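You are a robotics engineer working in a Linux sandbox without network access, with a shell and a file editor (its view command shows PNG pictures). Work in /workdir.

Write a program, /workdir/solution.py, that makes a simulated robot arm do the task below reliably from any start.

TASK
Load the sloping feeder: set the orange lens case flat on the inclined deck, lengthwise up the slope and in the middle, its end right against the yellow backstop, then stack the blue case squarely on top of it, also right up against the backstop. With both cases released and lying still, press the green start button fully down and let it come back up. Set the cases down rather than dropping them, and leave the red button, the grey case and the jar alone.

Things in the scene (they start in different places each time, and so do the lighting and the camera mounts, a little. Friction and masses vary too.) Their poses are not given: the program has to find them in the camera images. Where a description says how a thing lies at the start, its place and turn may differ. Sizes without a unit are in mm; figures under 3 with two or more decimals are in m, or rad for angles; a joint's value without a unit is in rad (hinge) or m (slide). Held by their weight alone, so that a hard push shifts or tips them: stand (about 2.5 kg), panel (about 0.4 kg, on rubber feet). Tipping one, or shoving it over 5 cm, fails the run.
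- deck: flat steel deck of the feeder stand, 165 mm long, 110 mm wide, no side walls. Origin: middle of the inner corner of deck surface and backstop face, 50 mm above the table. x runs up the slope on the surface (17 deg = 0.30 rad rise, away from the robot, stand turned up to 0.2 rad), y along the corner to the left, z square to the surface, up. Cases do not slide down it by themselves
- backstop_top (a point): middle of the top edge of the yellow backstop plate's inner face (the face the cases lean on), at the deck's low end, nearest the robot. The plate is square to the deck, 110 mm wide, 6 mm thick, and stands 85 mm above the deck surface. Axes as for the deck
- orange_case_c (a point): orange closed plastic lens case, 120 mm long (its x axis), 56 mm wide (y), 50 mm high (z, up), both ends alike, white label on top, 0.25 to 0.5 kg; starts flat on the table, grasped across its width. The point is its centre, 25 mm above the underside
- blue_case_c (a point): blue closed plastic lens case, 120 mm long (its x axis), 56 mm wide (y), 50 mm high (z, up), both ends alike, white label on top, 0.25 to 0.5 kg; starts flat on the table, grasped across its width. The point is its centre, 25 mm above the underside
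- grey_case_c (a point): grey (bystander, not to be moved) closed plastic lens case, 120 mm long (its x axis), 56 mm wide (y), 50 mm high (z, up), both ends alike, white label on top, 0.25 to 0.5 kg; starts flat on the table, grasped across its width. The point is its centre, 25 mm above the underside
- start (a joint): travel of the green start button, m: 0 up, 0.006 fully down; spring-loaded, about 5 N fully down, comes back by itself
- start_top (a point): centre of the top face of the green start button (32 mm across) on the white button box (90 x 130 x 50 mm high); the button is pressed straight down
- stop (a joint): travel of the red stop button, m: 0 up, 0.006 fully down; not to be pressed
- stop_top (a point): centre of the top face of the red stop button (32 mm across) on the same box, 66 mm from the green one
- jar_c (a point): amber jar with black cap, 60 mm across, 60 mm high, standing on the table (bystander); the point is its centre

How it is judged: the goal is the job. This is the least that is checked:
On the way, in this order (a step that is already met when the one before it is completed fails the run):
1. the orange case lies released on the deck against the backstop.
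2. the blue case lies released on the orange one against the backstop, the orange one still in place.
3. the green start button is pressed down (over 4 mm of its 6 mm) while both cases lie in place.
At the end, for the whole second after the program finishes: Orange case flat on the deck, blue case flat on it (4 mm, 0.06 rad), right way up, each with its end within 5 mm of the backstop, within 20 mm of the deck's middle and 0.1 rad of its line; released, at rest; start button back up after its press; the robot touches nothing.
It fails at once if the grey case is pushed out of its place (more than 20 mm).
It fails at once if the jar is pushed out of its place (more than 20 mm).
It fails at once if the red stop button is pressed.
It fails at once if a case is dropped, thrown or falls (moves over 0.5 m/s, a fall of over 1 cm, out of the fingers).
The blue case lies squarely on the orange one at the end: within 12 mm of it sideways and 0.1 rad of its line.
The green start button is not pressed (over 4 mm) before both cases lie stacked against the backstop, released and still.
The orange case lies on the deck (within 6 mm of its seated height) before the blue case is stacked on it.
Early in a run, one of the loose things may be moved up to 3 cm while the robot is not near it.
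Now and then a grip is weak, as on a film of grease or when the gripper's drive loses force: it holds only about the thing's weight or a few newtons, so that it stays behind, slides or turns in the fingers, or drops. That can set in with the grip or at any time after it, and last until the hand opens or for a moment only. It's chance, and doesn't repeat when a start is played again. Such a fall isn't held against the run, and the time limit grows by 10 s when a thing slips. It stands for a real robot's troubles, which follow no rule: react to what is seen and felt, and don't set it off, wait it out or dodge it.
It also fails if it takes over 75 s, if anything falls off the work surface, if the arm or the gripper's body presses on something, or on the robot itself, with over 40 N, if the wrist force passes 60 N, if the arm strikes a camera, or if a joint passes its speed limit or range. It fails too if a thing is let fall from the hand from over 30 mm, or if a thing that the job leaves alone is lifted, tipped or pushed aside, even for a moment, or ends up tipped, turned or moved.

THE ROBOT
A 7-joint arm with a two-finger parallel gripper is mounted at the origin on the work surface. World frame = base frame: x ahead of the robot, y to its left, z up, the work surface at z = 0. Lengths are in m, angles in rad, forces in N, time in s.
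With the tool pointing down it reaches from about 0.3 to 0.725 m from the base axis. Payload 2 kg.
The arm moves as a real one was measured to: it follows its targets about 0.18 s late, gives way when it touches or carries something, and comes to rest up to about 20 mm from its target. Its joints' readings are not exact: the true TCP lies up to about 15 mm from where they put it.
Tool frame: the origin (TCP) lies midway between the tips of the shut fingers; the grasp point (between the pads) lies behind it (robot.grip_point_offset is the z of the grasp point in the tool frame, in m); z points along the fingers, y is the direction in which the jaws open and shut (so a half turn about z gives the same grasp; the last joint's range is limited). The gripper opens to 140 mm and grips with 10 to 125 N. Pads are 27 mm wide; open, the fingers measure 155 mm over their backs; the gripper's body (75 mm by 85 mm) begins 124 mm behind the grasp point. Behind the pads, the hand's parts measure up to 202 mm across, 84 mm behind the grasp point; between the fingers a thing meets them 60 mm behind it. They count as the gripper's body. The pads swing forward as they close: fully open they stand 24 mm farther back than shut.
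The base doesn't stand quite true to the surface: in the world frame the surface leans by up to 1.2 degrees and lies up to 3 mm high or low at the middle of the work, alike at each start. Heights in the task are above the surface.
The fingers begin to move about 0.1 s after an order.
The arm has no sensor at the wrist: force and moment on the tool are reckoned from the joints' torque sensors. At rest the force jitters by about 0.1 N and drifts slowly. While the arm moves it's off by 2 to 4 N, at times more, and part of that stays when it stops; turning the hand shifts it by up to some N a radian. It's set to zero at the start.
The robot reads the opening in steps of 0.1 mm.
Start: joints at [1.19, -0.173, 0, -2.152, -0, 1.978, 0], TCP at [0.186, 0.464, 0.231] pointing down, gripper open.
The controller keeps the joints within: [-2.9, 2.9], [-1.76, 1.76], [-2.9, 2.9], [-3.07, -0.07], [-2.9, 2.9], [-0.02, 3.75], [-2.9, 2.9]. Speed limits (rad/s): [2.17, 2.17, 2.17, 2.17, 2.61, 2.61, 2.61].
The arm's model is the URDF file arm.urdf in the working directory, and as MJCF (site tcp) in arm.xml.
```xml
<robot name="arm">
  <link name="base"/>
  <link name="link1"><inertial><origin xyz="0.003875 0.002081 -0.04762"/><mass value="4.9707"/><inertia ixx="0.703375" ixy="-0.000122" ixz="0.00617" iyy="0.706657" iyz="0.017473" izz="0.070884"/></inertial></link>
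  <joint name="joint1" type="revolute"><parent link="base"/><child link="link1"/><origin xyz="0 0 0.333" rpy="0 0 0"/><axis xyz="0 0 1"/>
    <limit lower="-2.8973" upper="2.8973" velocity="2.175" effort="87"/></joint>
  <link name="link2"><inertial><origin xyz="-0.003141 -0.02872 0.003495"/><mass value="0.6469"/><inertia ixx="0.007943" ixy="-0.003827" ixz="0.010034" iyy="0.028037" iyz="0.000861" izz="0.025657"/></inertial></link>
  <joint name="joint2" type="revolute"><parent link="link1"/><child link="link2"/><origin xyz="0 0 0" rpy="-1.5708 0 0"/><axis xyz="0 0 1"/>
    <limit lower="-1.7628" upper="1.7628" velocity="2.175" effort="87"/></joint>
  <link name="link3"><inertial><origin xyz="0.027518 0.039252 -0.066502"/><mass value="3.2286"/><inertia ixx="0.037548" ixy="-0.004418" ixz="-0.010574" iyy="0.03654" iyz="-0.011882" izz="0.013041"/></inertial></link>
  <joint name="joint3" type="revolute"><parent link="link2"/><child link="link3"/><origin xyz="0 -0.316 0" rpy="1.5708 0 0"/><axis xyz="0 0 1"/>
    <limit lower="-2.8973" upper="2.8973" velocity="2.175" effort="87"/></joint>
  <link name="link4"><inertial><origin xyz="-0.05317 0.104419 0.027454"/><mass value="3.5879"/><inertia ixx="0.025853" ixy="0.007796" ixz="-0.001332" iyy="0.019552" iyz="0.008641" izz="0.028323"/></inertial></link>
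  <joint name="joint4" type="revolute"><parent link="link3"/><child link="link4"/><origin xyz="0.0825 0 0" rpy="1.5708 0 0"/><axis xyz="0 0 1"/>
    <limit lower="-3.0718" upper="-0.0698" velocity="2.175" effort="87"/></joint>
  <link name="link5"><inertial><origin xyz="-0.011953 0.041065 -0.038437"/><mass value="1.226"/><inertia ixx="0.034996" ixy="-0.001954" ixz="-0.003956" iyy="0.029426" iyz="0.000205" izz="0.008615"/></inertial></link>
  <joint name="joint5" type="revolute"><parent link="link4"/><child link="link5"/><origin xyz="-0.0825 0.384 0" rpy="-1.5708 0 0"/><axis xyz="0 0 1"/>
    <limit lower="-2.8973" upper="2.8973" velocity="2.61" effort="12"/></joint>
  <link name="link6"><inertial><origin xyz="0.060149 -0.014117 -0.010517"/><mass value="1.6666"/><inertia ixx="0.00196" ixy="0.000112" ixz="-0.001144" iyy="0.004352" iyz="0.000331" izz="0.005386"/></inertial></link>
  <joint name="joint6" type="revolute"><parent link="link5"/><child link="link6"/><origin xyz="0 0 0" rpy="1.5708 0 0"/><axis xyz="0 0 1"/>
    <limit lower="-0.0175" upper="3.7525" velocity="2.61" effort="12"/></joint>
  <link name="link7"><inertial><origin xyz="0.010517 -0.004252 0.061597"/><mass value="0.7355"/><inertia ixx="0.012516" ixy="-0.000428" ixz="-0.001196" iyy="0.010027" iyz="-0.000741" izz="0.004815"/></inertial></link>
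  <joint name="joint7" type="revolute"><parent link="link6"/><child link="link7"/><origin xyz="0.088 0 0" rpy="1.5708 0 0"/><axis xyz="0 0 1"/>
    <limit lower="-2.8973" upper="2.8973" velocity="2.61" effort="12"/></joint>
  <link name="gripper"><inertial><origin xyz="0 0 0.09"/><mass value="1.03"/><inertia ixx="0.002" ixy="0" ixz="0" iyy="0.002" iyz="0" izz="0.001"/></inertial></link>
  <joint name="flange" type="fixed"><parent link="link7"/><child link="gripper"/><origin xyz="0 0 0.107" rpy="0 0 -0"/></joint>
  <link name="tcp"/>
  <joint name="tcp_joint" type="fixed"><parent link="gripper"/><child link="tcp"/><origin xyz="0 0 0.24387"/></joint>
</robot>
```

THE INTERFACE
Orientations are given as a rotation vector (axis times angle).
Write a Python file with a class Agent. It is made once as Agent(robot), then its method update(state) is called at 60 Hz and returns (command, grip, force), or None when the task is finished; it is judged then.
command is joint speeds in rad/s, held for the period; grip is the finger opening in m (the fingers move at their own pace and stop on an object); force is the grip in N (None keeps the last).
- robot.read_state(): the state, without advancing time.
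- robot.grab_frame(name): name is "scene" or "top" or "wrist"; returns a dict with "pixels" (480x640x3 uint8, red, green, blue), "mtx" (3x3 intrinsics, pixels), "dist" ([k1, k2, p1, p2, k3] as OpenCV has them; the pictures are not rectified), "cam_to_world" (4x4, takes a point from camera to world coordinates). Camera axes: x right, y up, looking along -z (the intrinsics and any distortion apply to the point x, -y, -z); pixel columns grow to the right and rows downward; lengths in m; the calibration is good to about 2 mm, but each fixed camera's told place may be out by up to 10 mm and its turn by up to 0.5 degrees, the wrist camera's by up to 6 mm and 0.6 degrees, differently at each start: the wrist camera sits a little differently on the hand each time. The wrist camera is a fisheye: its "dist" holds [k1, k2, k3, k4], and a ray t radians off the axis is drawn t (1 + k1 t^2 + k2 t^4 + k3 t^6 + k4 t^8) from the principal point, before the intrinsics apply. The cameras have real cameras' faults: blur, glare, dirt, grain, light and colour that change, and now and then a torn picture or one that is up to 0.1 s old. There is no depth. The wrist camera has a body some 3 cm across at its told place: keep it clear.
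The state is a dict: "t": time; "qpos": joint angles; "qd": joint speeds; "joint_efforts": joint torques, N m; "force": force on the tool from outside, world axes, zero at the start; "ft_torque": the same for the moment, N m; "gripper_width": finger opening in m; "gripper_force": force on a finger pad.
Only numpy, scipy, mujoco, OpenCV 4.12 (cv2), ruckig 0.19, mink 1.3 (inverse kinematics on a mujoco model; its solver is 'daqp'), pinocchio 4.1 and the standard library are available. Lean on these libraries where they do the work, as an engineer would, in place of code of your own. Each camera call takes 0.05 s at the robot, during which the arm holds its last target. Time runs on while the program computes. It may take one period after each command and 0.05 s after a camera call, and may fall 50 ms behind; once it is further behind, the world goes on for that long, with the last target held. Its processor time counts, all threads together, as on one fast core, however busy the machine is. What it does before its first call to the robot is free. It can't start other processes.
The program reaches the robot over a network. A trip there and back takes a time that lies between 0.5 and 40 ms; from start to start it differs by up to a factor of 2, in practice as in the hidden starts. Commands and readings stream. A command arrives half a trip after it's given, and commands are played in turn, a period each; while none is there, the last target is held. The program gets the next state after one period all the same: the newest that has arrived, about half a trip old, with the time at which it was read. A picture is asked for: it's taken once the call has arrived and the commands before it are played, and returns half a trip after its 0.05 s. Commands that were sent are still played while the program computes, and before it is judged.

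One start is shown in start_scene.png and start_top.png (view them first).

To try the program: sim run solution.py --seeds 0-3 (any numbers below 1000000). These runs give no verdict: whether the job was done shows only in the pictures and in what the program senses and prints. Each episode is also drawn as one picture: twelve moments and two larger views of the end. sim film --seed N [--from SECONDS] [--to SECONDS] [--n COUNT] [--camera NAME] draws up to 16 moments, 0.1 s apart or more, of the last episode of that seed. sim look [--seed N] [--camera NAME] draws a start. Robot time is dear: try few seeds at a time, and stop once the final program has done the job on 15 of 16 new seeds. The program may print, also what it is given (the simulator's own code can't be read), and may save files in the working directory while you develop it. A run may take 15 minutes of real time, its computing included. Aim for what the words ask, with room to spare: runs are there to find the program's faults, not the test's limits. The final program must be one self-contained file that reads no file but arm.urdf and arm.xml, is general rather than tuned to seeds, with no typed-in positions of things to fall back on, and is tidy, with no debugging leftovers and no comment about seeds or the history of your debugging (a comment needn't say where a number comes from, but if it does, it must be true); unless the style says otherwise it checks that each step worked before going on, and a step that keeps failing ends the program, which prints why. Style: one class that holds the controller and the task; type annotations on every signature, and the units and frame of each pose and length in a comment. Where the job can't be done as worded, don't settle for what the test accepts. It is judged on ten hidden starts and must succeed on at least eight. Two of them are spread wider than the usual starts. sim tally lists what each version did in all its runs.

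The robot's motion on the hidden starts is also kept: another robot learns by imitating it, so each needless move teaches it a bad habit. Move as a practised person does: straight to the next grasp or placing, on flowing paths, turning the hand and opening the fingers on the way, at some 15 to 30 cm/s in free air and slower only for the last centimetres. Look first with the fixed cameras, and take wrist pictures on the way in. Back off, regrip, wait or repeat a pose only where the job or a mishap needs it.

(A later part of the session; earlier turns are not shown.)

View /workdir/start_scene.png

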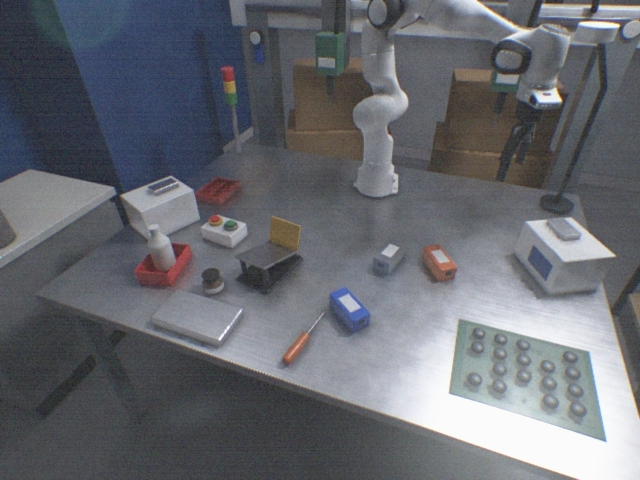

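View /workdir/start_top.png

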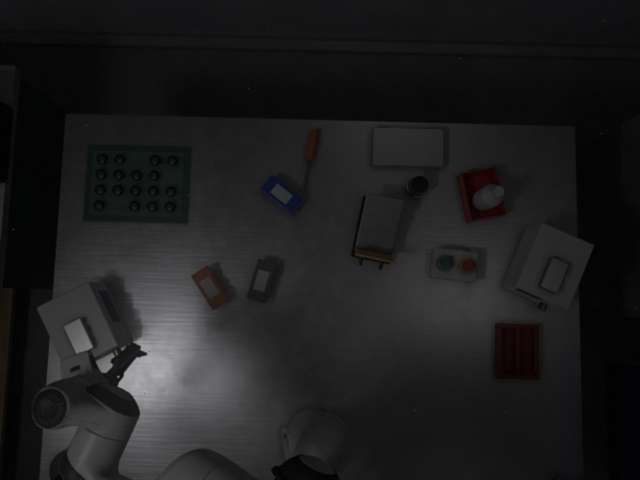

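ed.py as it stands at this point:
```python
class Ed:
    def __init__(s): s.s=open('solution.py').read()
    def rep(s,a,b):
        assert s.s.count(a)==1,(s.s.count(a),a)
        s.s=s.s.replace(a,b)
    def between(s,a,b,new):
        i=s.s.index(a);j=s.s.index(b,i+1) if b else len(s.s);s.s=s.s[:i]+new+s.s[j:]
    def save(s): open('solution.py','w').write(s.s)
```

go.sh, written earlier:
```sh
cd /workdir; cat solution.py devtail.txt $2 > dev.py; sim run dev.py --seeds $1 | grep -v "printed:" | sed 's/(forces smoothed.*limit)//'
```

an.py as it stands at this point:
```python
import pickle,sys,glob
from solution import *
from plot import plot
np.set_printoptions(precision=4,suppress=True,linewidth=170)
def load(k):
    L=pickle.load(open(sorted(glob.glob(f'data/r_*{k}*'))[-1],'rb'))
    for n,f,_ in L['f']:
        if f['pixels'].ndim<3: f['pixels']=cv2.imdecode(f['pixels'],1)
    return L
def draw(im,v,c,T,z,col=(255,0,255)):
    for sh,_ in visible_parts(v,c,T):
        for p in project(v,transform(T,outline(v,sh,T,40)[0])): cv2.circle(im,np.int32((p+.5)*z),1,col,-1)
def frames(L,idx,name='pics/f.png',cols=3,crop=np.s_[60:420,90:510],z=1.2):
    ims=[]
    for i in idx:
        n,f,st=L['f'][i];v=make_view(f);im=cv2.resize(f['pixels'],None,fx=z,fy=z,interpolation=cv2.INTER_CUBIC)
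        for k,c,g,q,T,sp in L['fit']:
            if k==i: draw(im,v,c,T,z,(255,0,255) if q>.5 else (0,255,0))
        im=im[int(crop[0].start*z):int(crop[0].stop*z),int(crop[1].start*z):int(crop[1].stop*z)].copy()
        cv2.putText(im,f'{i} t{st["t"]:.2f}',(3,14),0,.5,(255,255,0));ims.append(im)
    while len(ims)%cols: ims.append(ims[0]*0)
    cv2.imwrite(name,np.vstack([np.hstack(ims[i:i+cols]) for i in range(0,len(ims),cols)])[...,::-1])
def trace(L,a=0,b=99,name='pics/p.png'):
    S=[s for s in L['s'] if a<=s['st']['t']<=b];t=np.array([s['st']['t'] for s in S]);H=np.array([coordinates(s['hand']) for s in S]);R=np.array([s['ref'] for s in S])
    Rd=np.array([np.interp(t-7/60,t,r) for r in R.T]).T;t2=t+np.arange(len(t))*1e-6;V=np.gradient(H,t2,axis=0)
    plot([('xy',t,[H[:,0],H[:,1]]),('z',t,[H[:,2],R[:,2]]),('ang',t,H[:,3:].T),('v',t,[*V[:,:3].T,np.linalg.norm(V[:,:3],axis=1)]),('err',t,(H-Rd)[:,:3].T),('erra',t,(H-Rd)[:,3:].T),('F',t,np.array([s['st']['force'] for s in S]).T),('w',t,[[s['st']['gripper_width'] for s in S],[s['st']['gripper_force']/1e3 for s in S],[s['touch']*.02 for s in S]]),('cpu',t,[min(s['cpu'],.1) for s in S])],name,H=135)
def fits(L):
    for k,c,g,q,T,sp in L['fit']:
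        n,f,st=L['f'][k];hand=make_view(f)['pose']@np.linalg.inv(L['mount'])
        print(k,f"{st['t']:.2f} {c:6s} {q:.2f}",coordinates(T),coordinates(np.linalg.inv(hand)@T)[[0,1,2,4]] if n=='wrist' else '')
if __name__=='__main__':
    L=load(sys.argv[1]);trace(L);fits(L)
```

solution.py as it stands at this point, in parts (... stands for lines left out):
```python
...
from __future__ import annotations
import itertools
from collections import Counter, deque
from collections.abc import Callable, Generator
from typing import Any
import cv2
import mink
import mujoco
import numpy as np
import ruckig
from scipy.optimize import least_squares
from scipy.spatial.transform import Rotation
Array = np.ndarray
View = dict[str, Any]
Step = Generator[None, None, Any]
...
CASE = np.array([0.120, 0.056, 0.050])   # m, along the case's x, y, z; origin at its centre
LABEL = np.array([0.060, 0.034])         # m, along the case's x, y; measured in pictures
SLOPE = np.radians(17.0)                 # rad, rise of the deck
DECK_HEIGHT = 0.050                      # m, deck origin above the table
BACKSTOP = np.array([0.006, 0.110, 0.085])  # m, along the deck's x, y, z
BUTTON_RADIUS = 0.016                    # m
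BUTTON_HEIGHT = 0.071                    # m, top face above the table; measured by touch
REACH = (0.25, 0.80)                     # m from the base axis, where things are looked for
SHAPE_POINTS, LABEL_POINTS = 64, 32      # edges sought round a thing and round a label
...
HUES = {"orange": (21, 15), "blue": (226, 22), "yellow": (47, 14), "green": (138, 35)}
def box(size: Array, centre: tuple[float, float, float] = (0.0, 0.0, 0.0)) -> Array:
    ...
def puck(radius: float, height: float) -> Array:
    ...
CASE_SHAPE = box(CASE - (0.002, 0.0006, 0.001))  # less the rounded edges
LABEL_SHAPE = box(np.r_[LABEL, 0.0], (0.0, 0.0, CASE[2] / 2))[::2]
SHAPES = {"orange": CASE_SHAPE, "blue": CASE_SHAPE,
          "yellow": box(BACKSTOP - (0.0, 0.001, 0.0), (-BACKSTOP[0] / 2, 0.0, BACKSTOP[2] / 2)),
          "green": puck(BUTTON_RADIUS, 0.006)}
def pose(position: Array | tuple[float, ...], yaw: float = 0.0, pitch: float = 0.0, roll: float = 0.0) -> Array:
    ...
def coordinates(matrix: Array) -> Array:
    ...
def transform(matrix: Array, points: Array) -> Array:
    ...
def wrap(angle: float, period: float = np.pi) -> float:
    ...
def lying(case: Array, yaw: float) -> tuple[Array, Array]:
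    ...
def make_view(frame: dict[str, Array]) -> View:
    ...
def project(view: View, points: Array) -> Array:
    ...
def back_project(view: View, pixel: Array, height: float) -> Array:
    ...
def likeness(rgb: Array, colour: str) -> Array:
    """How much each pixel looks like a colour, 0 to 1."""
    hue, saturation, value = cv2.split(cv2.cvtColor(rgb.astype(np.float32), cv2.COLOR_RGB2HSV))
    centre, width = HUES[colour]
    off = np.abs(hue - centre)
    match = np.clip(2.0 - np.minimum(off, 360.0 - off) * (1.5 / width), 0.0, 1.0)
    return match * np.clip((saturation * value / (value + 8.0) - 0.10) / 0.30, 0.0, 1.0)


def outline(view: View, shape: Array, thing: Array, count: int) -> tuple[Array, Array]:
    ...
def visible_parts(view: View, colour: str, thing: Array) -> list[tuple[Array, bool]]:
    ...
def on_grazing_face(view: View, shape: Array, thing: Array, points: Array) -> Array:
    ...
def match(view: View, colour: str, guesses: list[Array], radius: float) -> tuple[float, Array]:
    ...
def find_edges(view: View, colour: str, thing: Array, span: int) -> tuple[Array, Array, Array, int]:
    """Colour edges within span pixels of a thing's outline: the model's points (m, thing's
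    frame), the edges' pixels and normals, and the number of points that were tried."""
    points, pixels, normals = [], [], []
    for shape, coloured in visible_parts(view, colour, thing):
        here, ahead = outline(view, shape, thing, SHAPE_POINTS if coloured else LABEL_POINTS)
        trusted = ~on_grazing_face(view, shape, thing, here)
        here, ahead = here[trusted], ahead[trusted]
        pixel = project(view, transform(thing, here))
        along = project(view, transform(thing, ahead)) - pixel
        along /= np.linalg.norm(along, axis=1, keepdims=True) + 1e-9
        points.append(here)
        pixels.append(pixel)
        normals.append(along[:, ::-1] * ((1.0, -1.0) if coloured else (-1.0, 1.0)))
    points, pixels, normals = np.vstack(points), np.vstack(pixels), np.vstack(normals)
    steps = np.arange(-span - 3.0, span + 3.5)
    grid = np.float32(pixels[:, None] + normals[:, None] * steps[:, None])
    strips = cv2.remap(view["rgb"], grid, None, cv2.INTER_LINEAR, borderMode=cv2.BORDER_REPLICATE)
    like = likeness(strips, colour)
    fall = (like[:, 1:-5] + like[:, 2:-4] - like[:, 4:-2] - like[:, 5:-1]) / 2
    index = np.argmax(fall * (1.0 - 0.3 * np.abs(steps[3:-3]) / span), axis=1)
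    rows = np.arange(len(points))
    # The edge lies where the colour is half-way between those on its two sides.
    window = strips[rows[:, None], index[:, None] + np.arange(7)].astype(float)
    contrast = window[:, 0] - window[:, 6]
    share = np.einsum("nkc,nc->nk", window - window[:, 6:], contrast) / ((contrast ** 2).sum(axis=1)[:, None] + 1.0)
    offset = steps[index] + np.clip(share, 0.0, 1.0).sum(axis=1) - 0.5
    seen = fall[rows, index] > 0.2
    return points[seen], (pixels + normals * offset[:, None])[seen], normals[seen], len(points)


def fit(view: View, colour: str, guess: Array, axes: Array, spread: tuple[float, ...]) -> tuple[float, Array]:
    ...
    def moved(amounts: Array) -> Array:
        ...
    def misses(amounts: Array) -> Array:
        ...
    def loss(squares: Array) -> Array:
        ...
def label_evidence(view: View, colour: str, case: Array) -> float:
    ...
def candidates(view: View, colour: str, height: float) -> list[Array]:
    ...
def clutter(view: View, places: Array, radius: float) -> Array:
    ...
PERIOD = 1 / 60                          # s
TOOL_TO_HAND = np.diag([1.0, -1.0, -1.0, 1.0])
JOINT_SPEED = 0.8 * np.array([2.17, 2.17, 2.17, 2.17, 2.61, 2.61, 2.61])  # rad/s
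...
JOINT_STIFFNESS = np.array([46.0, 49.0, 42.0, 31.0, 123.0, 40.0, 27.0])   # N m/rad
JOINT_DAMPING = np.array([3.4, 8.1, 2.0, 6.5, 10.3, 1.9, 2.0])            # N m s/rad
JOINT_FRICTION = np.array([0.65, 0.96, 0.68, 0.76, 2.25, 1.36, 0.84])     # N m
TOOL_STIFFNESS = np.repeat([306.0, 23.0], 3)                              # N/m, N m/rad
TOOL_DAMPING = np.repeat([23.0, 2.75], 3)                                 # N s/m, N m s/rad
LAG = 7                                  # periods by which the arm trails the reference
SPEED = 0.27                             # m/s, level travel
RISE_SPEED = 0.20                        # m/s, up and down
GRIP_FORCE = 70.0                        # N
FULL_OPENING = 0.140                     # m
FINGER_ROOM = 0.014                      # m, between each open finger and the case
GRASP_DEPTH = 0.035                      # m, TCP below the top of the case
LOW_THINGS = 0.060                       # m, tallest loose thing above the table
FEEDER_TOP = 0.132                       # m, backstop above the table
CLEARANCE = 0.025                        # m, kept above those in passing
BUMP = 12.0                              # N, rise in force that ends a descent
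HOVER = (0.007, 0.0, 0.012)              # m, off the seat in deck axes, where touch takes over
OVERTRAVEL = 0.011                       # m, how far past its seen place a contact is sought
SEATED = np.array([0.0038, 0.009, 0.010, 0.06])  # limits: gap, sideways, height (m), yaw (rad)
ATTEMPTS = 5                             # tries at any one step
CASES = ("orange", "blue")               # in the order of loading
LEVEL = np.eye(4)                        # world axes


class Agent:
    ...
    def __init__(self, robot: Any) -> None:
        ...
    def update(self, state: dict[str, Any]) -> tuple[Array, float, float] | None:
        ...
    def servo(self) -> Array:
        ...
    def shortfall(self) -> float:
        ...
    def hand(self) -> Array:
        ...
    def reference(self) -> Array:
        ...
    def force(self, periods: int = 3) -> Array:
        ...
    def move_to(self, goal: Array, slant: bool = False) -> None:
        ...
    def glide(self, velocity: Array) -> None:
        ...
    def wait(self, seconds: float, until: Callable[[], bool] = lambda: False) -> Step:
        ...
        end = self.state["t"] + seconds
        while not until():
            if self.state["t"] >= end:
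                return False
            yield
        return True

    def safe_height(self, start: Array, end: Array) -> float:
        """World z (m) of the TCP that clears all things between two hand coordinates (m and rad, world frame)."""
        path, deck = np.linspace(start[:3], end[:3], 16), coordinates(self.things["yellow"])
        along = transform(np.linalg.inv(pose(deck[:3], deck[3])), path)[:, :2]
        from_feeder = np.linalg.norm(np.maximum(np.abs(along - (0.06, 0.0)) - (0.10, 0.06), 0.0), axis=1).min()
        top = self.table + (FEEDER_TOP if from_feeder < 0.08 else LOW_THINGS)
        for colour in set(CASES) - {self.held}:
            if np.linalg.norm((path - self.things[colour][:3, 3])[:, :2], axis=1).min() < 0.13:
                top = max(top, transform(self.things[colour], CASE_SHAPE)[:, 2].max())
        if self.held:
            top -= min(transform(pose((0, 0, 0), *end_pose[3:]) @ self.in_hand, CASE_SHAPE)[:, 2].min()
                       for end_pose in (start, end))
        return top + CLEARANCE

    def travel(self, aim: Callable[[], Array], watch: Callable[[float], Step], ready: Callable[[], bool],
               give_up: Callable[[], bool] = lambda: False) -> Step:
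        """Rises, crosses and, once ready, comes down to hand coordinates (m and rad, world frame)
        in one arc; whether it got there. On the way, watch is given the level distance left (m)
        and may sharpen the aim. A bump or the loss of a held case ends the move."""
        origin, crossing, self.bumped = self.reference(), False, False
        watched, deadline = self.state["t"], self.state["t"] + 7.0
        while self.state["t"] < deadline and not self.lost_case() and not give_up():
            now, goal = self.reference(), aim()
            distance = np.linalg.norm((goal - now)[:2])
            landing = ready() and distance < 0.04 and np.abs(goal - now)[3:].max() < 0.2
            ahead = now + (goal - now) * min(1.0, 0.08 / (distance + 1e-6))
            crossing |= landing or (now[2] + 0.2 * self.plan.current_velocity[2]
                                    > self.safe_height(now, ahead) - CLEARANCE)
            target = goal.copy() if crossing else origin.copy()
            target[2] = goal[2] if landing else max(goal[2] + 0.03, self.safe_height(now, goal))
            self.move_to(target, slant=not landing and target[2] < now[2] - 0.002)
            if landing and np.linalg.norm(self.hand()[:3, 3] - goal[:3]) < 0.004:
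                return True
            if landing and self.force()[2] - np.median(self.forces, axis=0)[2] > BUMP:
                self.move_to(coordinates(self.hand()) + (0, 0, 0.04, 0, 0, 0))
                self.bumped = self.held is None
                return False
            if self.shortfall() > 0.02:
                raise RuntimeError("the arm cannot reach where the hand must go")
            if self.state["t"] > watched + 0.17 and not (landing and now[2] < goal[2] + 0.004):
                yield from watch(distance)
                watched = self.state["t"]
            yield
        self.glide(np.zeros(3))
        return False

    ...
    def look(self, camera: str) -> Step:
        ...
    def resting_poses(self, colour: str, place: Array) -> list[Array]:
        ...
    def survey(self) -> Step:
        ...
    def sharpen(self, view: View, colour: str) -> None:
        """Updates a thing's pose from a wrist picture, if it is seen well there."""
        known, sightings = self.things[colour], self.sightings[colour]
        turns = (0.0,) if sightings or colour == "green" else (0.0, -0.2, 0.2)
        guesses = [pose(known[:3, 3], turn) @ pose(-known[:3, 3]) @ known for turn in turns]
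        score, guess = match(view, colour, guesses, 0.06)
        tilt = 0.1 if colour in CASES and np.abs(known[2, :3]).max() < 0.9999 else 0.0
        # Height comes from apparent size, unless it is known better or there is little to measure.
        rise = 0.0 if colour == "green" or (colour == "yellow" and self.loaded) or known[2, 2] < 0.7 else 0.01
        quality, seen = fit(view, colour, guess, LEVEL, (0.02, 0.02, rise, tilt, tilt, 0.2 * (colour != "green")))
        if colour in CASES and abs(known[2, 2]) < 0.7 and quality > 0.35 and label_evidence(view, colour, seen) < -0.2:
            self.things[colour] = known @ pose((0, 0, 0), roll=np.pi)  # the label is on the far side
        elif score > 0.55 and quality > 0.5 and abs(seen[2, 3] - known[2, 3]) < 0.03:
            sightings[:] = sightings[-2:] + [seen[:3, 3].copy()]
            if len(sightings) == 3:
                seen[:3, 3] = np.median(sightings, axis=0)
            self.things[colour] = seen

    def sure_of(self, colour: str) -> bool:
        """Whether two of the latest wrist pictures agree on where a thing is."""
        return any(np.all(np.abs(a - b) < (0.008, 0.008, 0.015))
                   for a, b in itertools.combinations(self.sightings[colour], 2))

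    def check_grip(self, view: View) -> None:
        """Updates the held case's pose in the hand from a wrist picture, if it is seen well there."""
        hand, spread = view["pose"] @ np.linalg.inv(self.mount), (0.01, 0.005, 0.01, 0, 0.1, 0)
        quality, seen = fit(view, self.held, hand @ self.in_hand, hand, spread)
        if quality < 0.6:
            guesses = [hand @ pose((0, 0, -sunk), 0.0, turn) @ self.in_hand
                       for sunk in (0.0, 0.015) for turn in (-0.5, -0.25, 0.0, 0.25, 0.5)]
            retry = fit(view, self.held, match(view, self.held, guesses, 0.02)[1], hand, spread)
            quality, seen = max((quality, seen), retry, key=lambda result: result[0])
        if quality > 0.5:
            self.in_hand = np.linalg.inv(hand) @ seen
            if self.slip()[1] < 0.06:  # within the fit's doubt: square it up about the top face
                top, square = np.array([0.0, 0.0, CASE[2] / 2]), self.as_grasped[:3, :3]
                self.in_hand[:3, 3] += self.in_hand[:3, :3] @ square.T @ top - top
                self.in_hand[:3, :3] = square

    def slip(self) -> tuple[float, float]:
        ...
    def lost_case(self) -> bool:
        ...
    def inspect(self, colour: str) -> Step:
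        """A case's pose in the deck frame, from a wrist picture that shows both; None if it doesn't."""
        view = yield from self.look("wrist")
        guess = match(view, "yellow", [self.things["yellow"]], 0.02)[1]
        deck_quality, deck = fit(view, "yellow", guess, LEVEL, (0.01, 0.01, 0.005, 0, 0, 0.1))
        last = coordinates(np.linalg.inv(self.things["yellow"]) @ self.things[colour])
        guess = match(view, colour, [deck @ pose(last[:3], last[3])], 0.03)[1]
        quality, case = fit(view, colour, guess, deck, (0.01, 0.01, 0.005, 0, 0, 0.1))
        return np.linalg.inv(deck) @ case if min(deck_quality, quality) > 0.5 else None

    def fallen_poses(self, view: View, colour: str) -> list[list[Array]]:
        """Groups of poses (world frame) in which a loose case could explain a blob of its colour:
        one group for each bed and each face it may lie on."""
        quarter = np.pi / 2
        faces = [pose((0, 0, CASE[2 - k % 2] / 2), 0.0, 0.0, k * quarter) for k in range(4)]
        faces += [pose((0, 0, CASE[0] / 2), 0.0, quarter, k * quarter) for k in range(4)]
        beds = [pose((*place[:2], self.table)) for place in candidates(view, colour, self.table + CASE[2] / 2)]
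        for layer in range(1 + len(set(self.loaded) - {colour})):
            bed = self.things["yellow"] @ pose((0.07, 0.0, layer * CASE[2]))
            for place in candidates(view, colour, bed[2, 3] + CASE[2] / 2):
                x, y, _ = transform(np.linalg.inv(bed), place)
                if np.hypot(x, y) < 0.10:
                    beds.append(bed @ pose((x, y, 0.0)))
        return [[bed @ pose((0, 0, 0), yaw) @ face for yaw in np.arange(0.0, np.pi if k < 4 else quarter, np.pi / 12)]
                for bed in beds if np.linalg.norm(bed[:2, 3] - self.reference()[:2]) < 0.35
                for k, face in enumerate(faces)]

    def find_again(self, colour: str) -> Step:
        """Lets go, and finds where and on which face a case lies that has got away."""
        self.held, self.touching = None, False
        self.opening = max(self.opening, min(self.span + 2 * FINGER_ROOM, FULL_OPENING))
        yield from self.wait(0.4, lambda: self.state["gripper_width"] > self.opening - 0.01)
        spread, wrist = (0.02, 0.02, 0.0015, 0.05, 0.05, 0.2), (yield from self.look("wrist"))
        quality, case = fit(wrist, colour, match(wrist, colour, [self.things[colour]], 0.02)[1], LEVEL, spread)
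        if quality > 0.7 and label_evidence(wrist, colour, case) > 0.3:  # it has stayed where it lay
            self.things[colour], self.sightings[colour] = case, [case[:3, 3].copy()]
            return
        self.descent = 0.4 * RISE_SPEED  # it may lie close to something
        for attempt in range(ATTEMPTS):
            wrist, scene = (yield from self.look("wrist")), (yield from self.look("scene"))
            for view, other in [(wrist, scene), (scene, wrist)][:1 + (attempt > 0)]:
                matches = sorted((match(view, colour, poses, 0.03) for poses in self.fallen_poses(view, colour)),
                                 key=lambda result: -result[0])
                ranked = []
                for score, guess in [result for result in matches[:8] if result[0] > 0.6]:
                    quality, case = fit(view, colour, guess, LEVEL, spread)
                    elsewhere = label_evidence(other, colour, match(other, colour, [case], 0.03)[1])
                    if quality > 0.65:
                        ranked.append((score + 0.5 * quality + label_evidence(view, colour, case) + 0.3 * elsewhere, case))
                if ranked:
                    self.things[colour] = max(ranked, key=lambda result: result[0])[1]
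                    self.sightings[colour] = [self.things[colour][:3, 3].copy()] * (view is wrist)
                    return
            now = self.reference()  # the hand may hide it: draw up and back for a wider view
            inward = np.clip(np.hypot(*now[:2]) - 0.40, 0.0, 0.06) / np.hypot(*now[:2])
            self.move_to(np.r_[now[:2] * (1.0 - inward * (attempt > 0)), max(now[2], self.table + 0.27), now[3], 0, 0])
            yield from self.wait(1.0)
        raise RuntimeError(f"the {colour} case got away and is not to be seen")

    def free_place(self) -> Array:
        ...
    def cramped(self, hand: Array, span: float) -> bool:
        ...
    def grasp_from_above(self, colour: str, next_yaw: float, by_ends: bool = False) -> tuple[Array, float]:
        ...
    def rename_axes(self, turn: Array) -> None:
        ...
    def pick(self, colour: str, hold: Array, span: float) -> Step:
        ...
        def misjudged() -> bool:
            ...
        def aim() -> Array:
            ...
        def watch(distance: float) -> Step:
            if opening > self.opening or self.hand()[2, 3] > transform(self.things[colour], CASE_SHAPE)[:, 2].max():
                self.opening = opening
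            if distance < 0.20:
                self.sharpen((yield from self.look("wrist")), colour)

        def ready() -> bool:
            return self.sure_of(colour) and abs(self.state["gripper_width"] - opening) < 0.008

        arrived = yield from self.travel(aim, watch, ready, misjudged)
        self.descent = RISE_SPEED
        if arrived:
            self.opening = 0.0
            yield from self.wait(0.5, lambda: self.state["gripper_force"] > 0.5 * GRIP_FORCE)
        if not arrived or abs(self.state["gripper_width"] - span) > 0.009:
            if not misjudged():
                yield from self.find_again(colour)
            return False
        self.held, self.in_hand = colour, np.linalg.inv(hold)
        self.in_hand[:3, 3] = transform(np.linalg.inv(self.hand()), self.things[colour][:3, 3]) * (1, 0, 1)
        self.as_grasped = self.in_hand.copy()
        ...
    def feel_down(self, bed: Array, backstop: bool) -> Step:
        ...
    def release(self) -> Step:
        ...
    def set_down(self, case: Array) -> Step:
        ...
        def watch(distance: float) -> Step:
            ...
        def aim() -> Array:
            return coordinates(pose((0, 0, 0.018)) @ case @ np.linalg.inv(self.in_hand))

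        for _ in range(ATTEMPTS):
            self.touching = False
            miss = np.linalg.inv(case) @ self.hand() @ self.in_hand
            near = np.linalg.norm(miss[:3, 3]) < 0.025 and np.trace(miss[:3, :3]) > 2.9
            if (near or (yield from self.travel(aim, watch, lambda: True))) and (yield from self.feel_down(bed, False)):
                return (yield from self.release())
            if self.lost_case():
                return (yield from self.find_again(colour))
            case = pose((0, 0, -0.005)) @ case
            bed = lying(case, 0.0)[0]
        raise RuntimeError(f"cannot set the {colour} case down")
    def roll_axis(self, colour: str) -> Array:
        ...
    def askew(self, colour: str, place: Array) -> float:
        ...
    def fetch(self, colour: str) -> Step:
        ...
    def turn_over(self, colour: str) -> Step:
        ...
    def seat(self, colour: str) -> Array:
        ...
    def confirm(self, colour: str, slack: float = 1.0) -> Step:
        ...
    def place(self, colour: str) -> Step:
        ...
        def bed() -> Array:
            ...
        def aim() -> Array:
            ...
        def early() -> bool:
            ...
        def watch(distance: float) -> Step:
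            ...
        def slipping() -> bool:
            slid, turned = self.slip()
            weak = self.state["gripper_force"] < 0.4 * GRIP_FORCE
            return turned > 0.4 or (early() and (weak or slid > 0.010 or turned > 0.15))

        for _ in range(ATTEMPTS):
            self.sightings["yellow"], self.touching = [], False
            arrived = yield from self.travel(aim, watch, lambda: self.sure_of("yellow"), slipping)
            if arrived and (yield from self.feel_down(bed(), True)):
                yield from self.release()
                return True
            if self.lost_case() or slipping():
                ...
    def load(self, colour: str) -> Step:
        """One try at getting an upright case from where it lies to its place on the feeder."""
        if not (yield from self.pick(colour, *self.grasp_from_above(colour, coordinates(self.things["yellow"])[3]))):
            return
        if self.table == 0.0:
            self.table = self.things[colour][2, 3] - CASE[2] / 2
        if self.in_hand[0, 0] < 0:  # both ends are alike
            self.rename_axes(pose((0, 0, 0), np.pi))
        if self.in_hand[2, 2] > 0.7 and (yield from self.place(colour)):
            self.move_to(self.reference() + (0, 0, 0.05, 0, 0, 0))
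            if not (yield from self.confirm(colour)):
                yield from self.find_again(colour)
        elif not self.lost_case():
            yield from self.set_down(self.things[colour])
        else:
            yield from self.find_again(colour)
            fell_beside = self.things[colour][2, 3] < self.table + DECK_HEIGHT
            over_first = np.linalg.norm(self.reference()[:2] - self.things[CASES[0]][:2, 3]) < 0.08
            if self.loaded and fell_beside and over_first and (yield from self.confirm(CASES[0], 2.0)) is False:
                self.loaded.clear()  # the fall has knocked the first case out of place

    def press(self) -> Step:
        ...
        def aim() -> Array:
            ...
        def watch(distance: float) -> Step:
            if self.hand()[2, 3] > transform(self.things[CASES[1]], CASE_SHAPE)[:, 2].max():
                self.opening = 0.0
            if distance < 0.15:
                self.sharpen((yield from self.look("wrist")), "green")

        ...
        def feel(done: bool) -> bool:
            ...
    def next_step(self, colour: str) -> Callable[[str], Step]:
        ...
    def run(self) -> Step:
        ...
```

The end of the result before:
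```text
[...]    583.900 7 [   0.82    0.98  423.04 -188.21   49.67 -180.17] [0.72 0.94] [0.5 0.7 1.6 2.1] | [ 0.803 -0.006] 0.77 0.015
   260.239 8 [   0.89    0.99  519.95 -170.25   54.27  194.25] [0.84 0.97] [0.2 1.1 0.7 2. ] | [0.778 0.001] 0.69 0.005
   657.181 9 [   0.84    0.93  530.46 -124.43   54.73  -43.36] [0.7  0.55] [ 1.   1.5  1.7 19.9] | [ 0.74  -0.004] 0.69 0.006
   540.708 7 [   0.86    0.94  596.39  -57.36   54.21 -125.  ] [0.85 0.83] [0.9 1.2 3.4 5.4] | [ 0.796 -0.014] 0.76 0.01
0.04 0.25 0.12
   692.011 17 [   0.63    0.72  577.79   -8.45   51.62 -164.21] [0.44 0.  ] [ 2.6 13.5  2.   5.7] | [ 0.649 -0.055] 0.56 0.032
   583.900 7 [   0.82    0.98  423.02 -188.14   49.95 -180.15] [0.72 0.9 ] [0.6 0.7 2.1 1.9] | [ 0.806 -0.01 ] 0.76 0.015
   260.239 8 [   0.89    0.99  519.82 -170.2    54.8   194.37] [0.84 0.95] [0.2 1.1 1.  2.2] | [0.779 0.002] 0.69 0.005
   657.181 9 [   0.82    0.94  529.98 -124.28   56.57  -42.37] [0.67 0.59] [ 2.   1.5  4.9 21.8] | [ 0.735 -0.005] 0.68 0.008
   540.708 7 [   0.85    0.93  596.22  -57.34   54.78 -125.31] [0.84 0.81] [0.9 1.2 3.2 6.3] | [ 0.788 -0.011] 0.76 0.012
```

```bash
cd /workdir; python - <<'E'
from ed import Ed
e=Ed()
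e.rep('- 0.10) / 0.30','- 0.07) / 0.30');e.rep('index] > 0.2','index] > 0.12')
e.rep('self.slip()[1] < 0.06','self.slip()[1] < 0.09')
e.between('        elif score > 0.55 and quality > 0.5','    def check_grip','''        elif score > 0.5 and quality > 0.45 and abs(seen[2, 3] - known[2, 3]) < 0.03:
            sightings[:] = sightings[-2:] + [seen[:3, 3].copy()]
            if len(sightings) == 3:
                seen[2, 3] = np.median(sightings, axis=0)[2]
            self.things[colour] = seen

    def sure_of(self, colour: str) -> bool:
        """Whether the last two wrist pictures agree on where a thing is, so that it also lies still."""
        sightings = self.sightings[colour]
        return len(sightings) > 1 and np.linalg.norm((sightings[-1] - sightings[-2])[:2]) < 0.006

''')
e.between('        guess = match(view, "yellow", [self.things["yellow"]], 0.02)','    def fallen_poses','''        deck, last = self.things["yellow"], coordinates(np.linalg.inv(self.things["yellow"]) @ self.things[colour])
        quality, case = fit(view, colour, match(view, colour, [deck @ pose(last[:3], last[3])], 0.03)[1],
                            deck, (0.01, 0.01, 0.005, 0, 0, 0.1))
        backstop_quality, backstop = fit(view, "yellow", deck, deck, (0.005, 0, 0, 0, 0, 0))
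        return np.linalg.inv(backstop if backstop_quality > 0.4 else deck) @ case if quality > 0.5 else None

''')
e.rep('''"""A case's pose in the deck frame, from a wrist picture that shows both; None if it doesn't."""''','''"""A case's pose (m, deck frame) as a wrist picture shows it against the backstop; None if unseen."""''')
e.rep('[self.things[colour]], 0.02)[1], LEVEL, spread)','[self.things[colour]], 0.035)[1], LEVEL, spread)')
e.rep('[0.0038, 0.009, 0.010, 0.06]','[0.0038, 0.009, 0.012, 0.06]')
e.rep('''                self.bumped = self.held is None
''','''                self.bumped = self.held is None
                yield from self.wait(0.5)
''')
e.rep('''        watched, deadline = self.state["t"], self.state["t"] + 7.0
''','''        watched = moving = self.state["t"]
        deadline = watched + 7.0
''')
e.rep('''            target[2] = goal[2] if landing''','''            if landing or distance > 0.04 or np.abs(goal - now)[3:].max() > 0.2:
                moving = self.state["t"]
            elif self.state["t"] > moving + 1.5:  # still not seen well: glare or dirt may be in the way
                target[:2] += 0.03 * np.array([np.cos(2 * self.state["t"]), np.sin(2 * self.state["t"])])
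            target[2] = goal[2] if landing''')
e.rep('''            if distance < 0.20:
''','''            if distance < 0.20 and not (astride and self.sure_of(colour)):
''')
e.rep('''            if opening > self.opening or self.hand()[2, 3] > transform(self.things[colour], CASE_SHAPE)[:, 2].max():
''','''            astride = self.hand()[2, 3] < self.top_of(colour)
            if opening > self.opening or not astride:
''')
e.rep('transform(self.things[CASES[1]], CASE_SHAPE)[:, 2].max()','self.top_of(CASES[1])')
e.rep('max(top, transform(self.things[colour], CASE_SHAPE)[:, 2].max())','max(top, self.top_of(colour))')
e.rep('''    def safe_height(''','''    def top_of(self, colour: str) -> float:
        """World z (m) of a case's highest corner."""
        return transform(self.things[colour], CASE_SHAPE)[:, 2].max()

    def safe_height(''')
e.rep('''                yield from self.find_again(colour)
            return False
''','''                yield from self.find_again(colour)
                # A hand that came down askew has met the case itself, and not something beside it.
                self.bumped &= abs(transform(np.linalg.inv(self.hand()), self.things[colour][:3, 3])[1]) < 0.010
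            return False
''')
e.rep('''        if self.table == 0.0:
            self.table = self.things[colour][2, 3] - CASE[2] / 2
''','''        underside = self.things[colour][2, 3] - CASE[2] / 2
        if not self.loaded and abs(underside - self.table) < 0.025:
            self.table, self.things["yellow"][2, 3] = underside, underside + DECK_HEIGHT
''')
e.rep('''            if not (yield from self.confirm(colour)):
                yield from self.find_again(colour)
''','''            verdict = yield from self.confirm(colour)
            if verdict is None:  # not seen, but felt into place
                self.loaded[colour] = self.seat(colour)
            elif not verdict:
                yield from self.find_again(colour)
''')
e.rep('''            if arrived and (yield from self.feel_down(bed(), True)):
''','''            if arrived and (yield from self.feel_down(bed(), True)):
                lift = transform(np.linalg.inv(bed()), (self.hand() @ self.in_hand)[:3, 3])[2]
                self.things["yellow"] = self.things["yellow"] @ pose((0, 0, np.clip(lift, -0.006, 0.006)))
''')
e.save()
E
cat > flow.py <<'E'
from an import *
rows=[]
for f in sorted(glob.glob('data/r_*'))[-int(sys.argv[1]):]:
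    L=pickle.load(open(f,'rb'));S=L['s'];t=np.array([s['st']['t'] for s in S])+np.arange(len(S))*1e-6;H=np.array([s['hand'][:3,3] for s in S]);V=np.linalg.norm(np.gradient(H,t,axis=0),axis=1)
    rows.append((f[-11:-4],t,[V,H[:,2],[s['st']['gripper_width'] for s in S]]))
plot(rows,'pics/p.png',H=160)
E
bash go.sh 11,15,18,19,20,21,22,23; python flow.py 8
```

View /workdir/pics/p.png

```text
seed 11: ran (30.48 s, 0.78 s of it while the program computed)
  peaks : {'wrist_N': 22.88, 'joint_speed': 0.75}
    2.8-2.9 find_again ['orange'] (array([0.44 , 0.223, 0.024]), array([ 0.02, -0.  ,  1.  ]))
    0.5-2.9 pick ['orange'] False
    7.6-8.4 feel_down [] (True, array([-0.0002,  0.0004, -0.0001, -3.1414,  0.0016,  0.0013]), array([0.001, 0.   ]))
    5.5-8.5 set_down [] None
    2.9-8.5 fetch ['orange'] None
    15.0-16.1 feel_down [] (True, array([ 0.002 ,  0.0002, -0.0017,  0.0027, -0.0137, -0.0039]), array([0.002, 0.   ]))
    16.3-16.3 inspect ['orange'] [0.0613 0.0007 0.0266 0.0062 0.     0.    ]
    19.0-19.6 place ['blue'] False
    19.6-19.7 feel_down [] (np.False_, array([ 0.0028,  0.0054,  0.0133,  0.0125, -0.004 ,  0.0057]), array([0.052, 0.   ]))
    19.7-20.1 find_again ['blue'] (array([0.55 , 0.027, 0.024]), array([0.  , 0.02, 1.  ]))
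    19.6-20.1 set_down [] None
    23.6-24.6 feel_down [] (True, array([ 0.0009, -0.0019,  0.0023,  0.0124, -0.0187, -0.0039]), array([0.001, 0.   ]))
    24.8-24.9 inspect ['blue'] [ 0.0602 -0.0007  0.0766  0.0353  0.      0.    ]
    press 0.006171476342152649 0.005721096510565321 0.0021772274952463477
    24.9-28.8 press [] True
    /workdir/data/r_1799224946.150.pkl
seed 15: ran (20.61 s, 0.4 s of it while the program computed)
  peaks : {'wrist_N': 12.09, 'joint_speed': 0.65}
    6.5-7.5 feel_down [] (True, array([ 0.0031,  0.0006,  0.0022,  0.0003, -0.0131,  0.0036]), array([0.003, 0.   ]))
    7.7-7.7 inspect ['orange'] [0.061  0.0014 0.0287 0.0049 0.     0.    ]
    13.3-14.4 feel_down [] (True, array([-0.0006,  0.0013,  0.0036, -0.0032, -0.0238,  0.004 ]), array([0.004, 0.   ]))
    14.5-14.6 inspect ['blue'] [ 0.0583  0.003   0.0778 -0.0079  0.     -0.    ]
    press 0.006517812355178898 0.006283091368505328 -0.005425548769475985
    14.6-19.1 press [] True
    /workdir/data/r_1799224876.743.pkl
seed 18: ran (21.15 s, 0.46 s of it while the program computed)
  peaks : {'wrist_N': 11.98, 'joint_speed': 0.75}
    6.7-7.7 feel_down [] (True, array([ 0.0009,  0.0024,  0.0021,  0.0019, -0.0219,  0.0041]), array([0., 0.]))
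    7.9-7.9 inspect ['orange'] [ 0.0609  0.0029  0.0266  0.0032  0.     -0.    ]
    14.0-15.0 feel_down [] (True, array([-0.0001,  0.002 ,  0.0012, -0.0004, -0.0177,  0.0031]), array([0.003, 0.   ]))
    15.2-15.2 inspect ['blue'] [ 0.06    0.0048  0.0753 -0.0114  0.     -0.    ]
    press 0.0061770107803691965 0.006143891413718072 -0.006692057508143334
    15.2-19.6 press [] True
    /workdir/data/r_1799224889.969.pkl
seed 19: ran (20.42 s, 0.43 s of it while the program computed)
  peaks : {'wrist_N': 15.39, 'joint_speed': 0.34}
    5.6-6.7 feel_down [] (True, array([ 0.0003, -0.0021,  0.004 ,  0.0037, -0.0134,  0.0009]), array([0.003, 0.   ]))
    6.9-6.9 inspect ['orange'] [ 0.0611 -0.0024  0.0244 -0.0114  0.     -0.    ]
    13.1-14.4 feel_down [] (True, array([ 0.0007, -0.0008, -0.0014,  0.0016, -0.0242,  0.001 ]), array([0.004, 0.   ]))
    14.6-14.7 inspect ['blue'] [ 0.0601 -0.0027  0.0761 -0.0207  0.      0.    ]
    press 0.006672341195335746 0.0066247183540378285 0.0007947311648403566
    14.7-18.9 press [] True
    /workdir/data/r_1799224882.464.pkl
seed 20: ran (20.87 s, 0.43 s of it while the program computed)
  peaks : {'wrist_N': 12.75, 'joint_speed': 0.42}
    6.4-7.5 feel_down [] (True, array([ 0.0016, -0.0011,  0.0003, -0.0029, -0.0216, -0.005 ]), array([0.001, 0.   ]))
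    7.6-7.7 inspect ['orange'] [ 0.061  -0.0006  0.0265 -0.0017  0.      0.    ]
    13.9-15.0 feel_down [] (True, array([-0.0001, -0.0004,  0.0016, -0.0002, -0.0113, -0.0039]), array([0., 0.]))
    15.1-15.2 inspect ['blue'] [ 0.0596 -0.0003  0.0756  0.0109  0.     -0.    ]
    press 0.005979773562937718 0.005662099084443706 -0.004760566810239425
    15.2-19.3 press [] True
    /workdir/data/r_1799224953.361.pkl
seed 21: ran (20.85 s, 0.5 s of it while the program computed)
  peaks : {'wrist_N': 17.45, 'joint_speed': 0.73}
    6.2-7.3 feel_down [] (True, array([ 0.0011,  0.0015,  0.0022, -0.0021, -0.0178,  0.0037]), array([0.001, 0.   ]))
    7.4-7.5 inspect ['orange'] [ 0.0616  0.0018  0.0242 -0.001   0.      0.    ]
    13.6-14.7 feel_down [] (True, array([ 0.002 ,  0.    , -0.0018, -0.0003, -0.0149,  0.0033]), array([0.006, 0.251]))
    14.8-14.9 inspect ['blue'] [ 0.0606  0.0022  0.0758  0.0002  0.     -0.    ]
    press 0.006315390706701118 0.006236972367504728 -0.0007897398321916049
    14.9-19.3 press [] True
    /workdir/data/r_1799224962.084.pkl
seed 22: ran (19.97 s, 0.5 s of it while the program computed)
  peaks : {'wrist_N': 13.06, 'joint_speed': 0.52}
    6.5-7.5 feel_down [] (True, array([ 0.0026, -0.0002,  0.0017, -0.0032, -0.0142, -0.0028]), array([0.002, 0.   ]))
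    7.6-7.7 inspect ['orange'] [0.0611 0.0006 0.0254 0.0034 0.     0.    ]
    13.1-14.2 feel_down [] (True, array([-0.0001, -0.0035,  0.001 , -0.0057, -0.0153, -0.0048]), array([0., 0.]))
    14.4-14.4 inspect ['blue'] [ 0.0608 -0.0029  0.0743 -0.0018  0.      0.    ]
    press 0.005990996797143433 0.005942135332477366 -0.001177487915407227
    14.4-18.4 press [] True
    /workdir/data/r_1799224968.118.pkl
seed 23: ran (21.17 s, 0.42 s of it while the program computed)
  peaks : {'wrist_N': 12.29, 'joint_speed': 0.56}
    6.8-7.8 feel_down [] (True, array([ 0.002 ,  0.0001,  0.0025, -0.0011, -0.0095,  0.0018]), array([0.001, 0.   ]))
    7.9-8.0 inspect ['orange'] [ 0.0615  0.0009  0.0251 -0.0095  0.     -0.    ]
    13.8-15.0 feel_down [] (True, array([-0.0001,  0.0016,  0.0004,  0.0011, -0.0201,  0.0024]), array([0.001, 0.   ]))
    15.1-15.2 inspect ['blue'] [ 0.0602  0.0028  0.0761 -0.0055  0.     -0.    ]
    press 0.006464465923632368 0.006676161948058645 -0.005008529394221056
    15.2-19.7 press [] True
    /workdir/data/r_1799225022.301.pkl
seed 11 drawn, picture: /workdir/pics/film_49_11.png
seed 15 drawn, picture: /workdir/pics/film_49_15.png
seed 18 drawn, picture: /workdir/pics/film_49_18.png
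seed 19 drawn, picture: /workdir/pics/film_49_19.png
seed 20 drawn, picture: /workdir/pics/film_49_20.png
seed 21 drawn, picture: /workdir/pics/film_49_21.png
seed 22 drawn, picture: /workdir/pics/film_49_22.png
seed 23 drawn, picture: /workdir/pics/film_49_23.png
8 run
```

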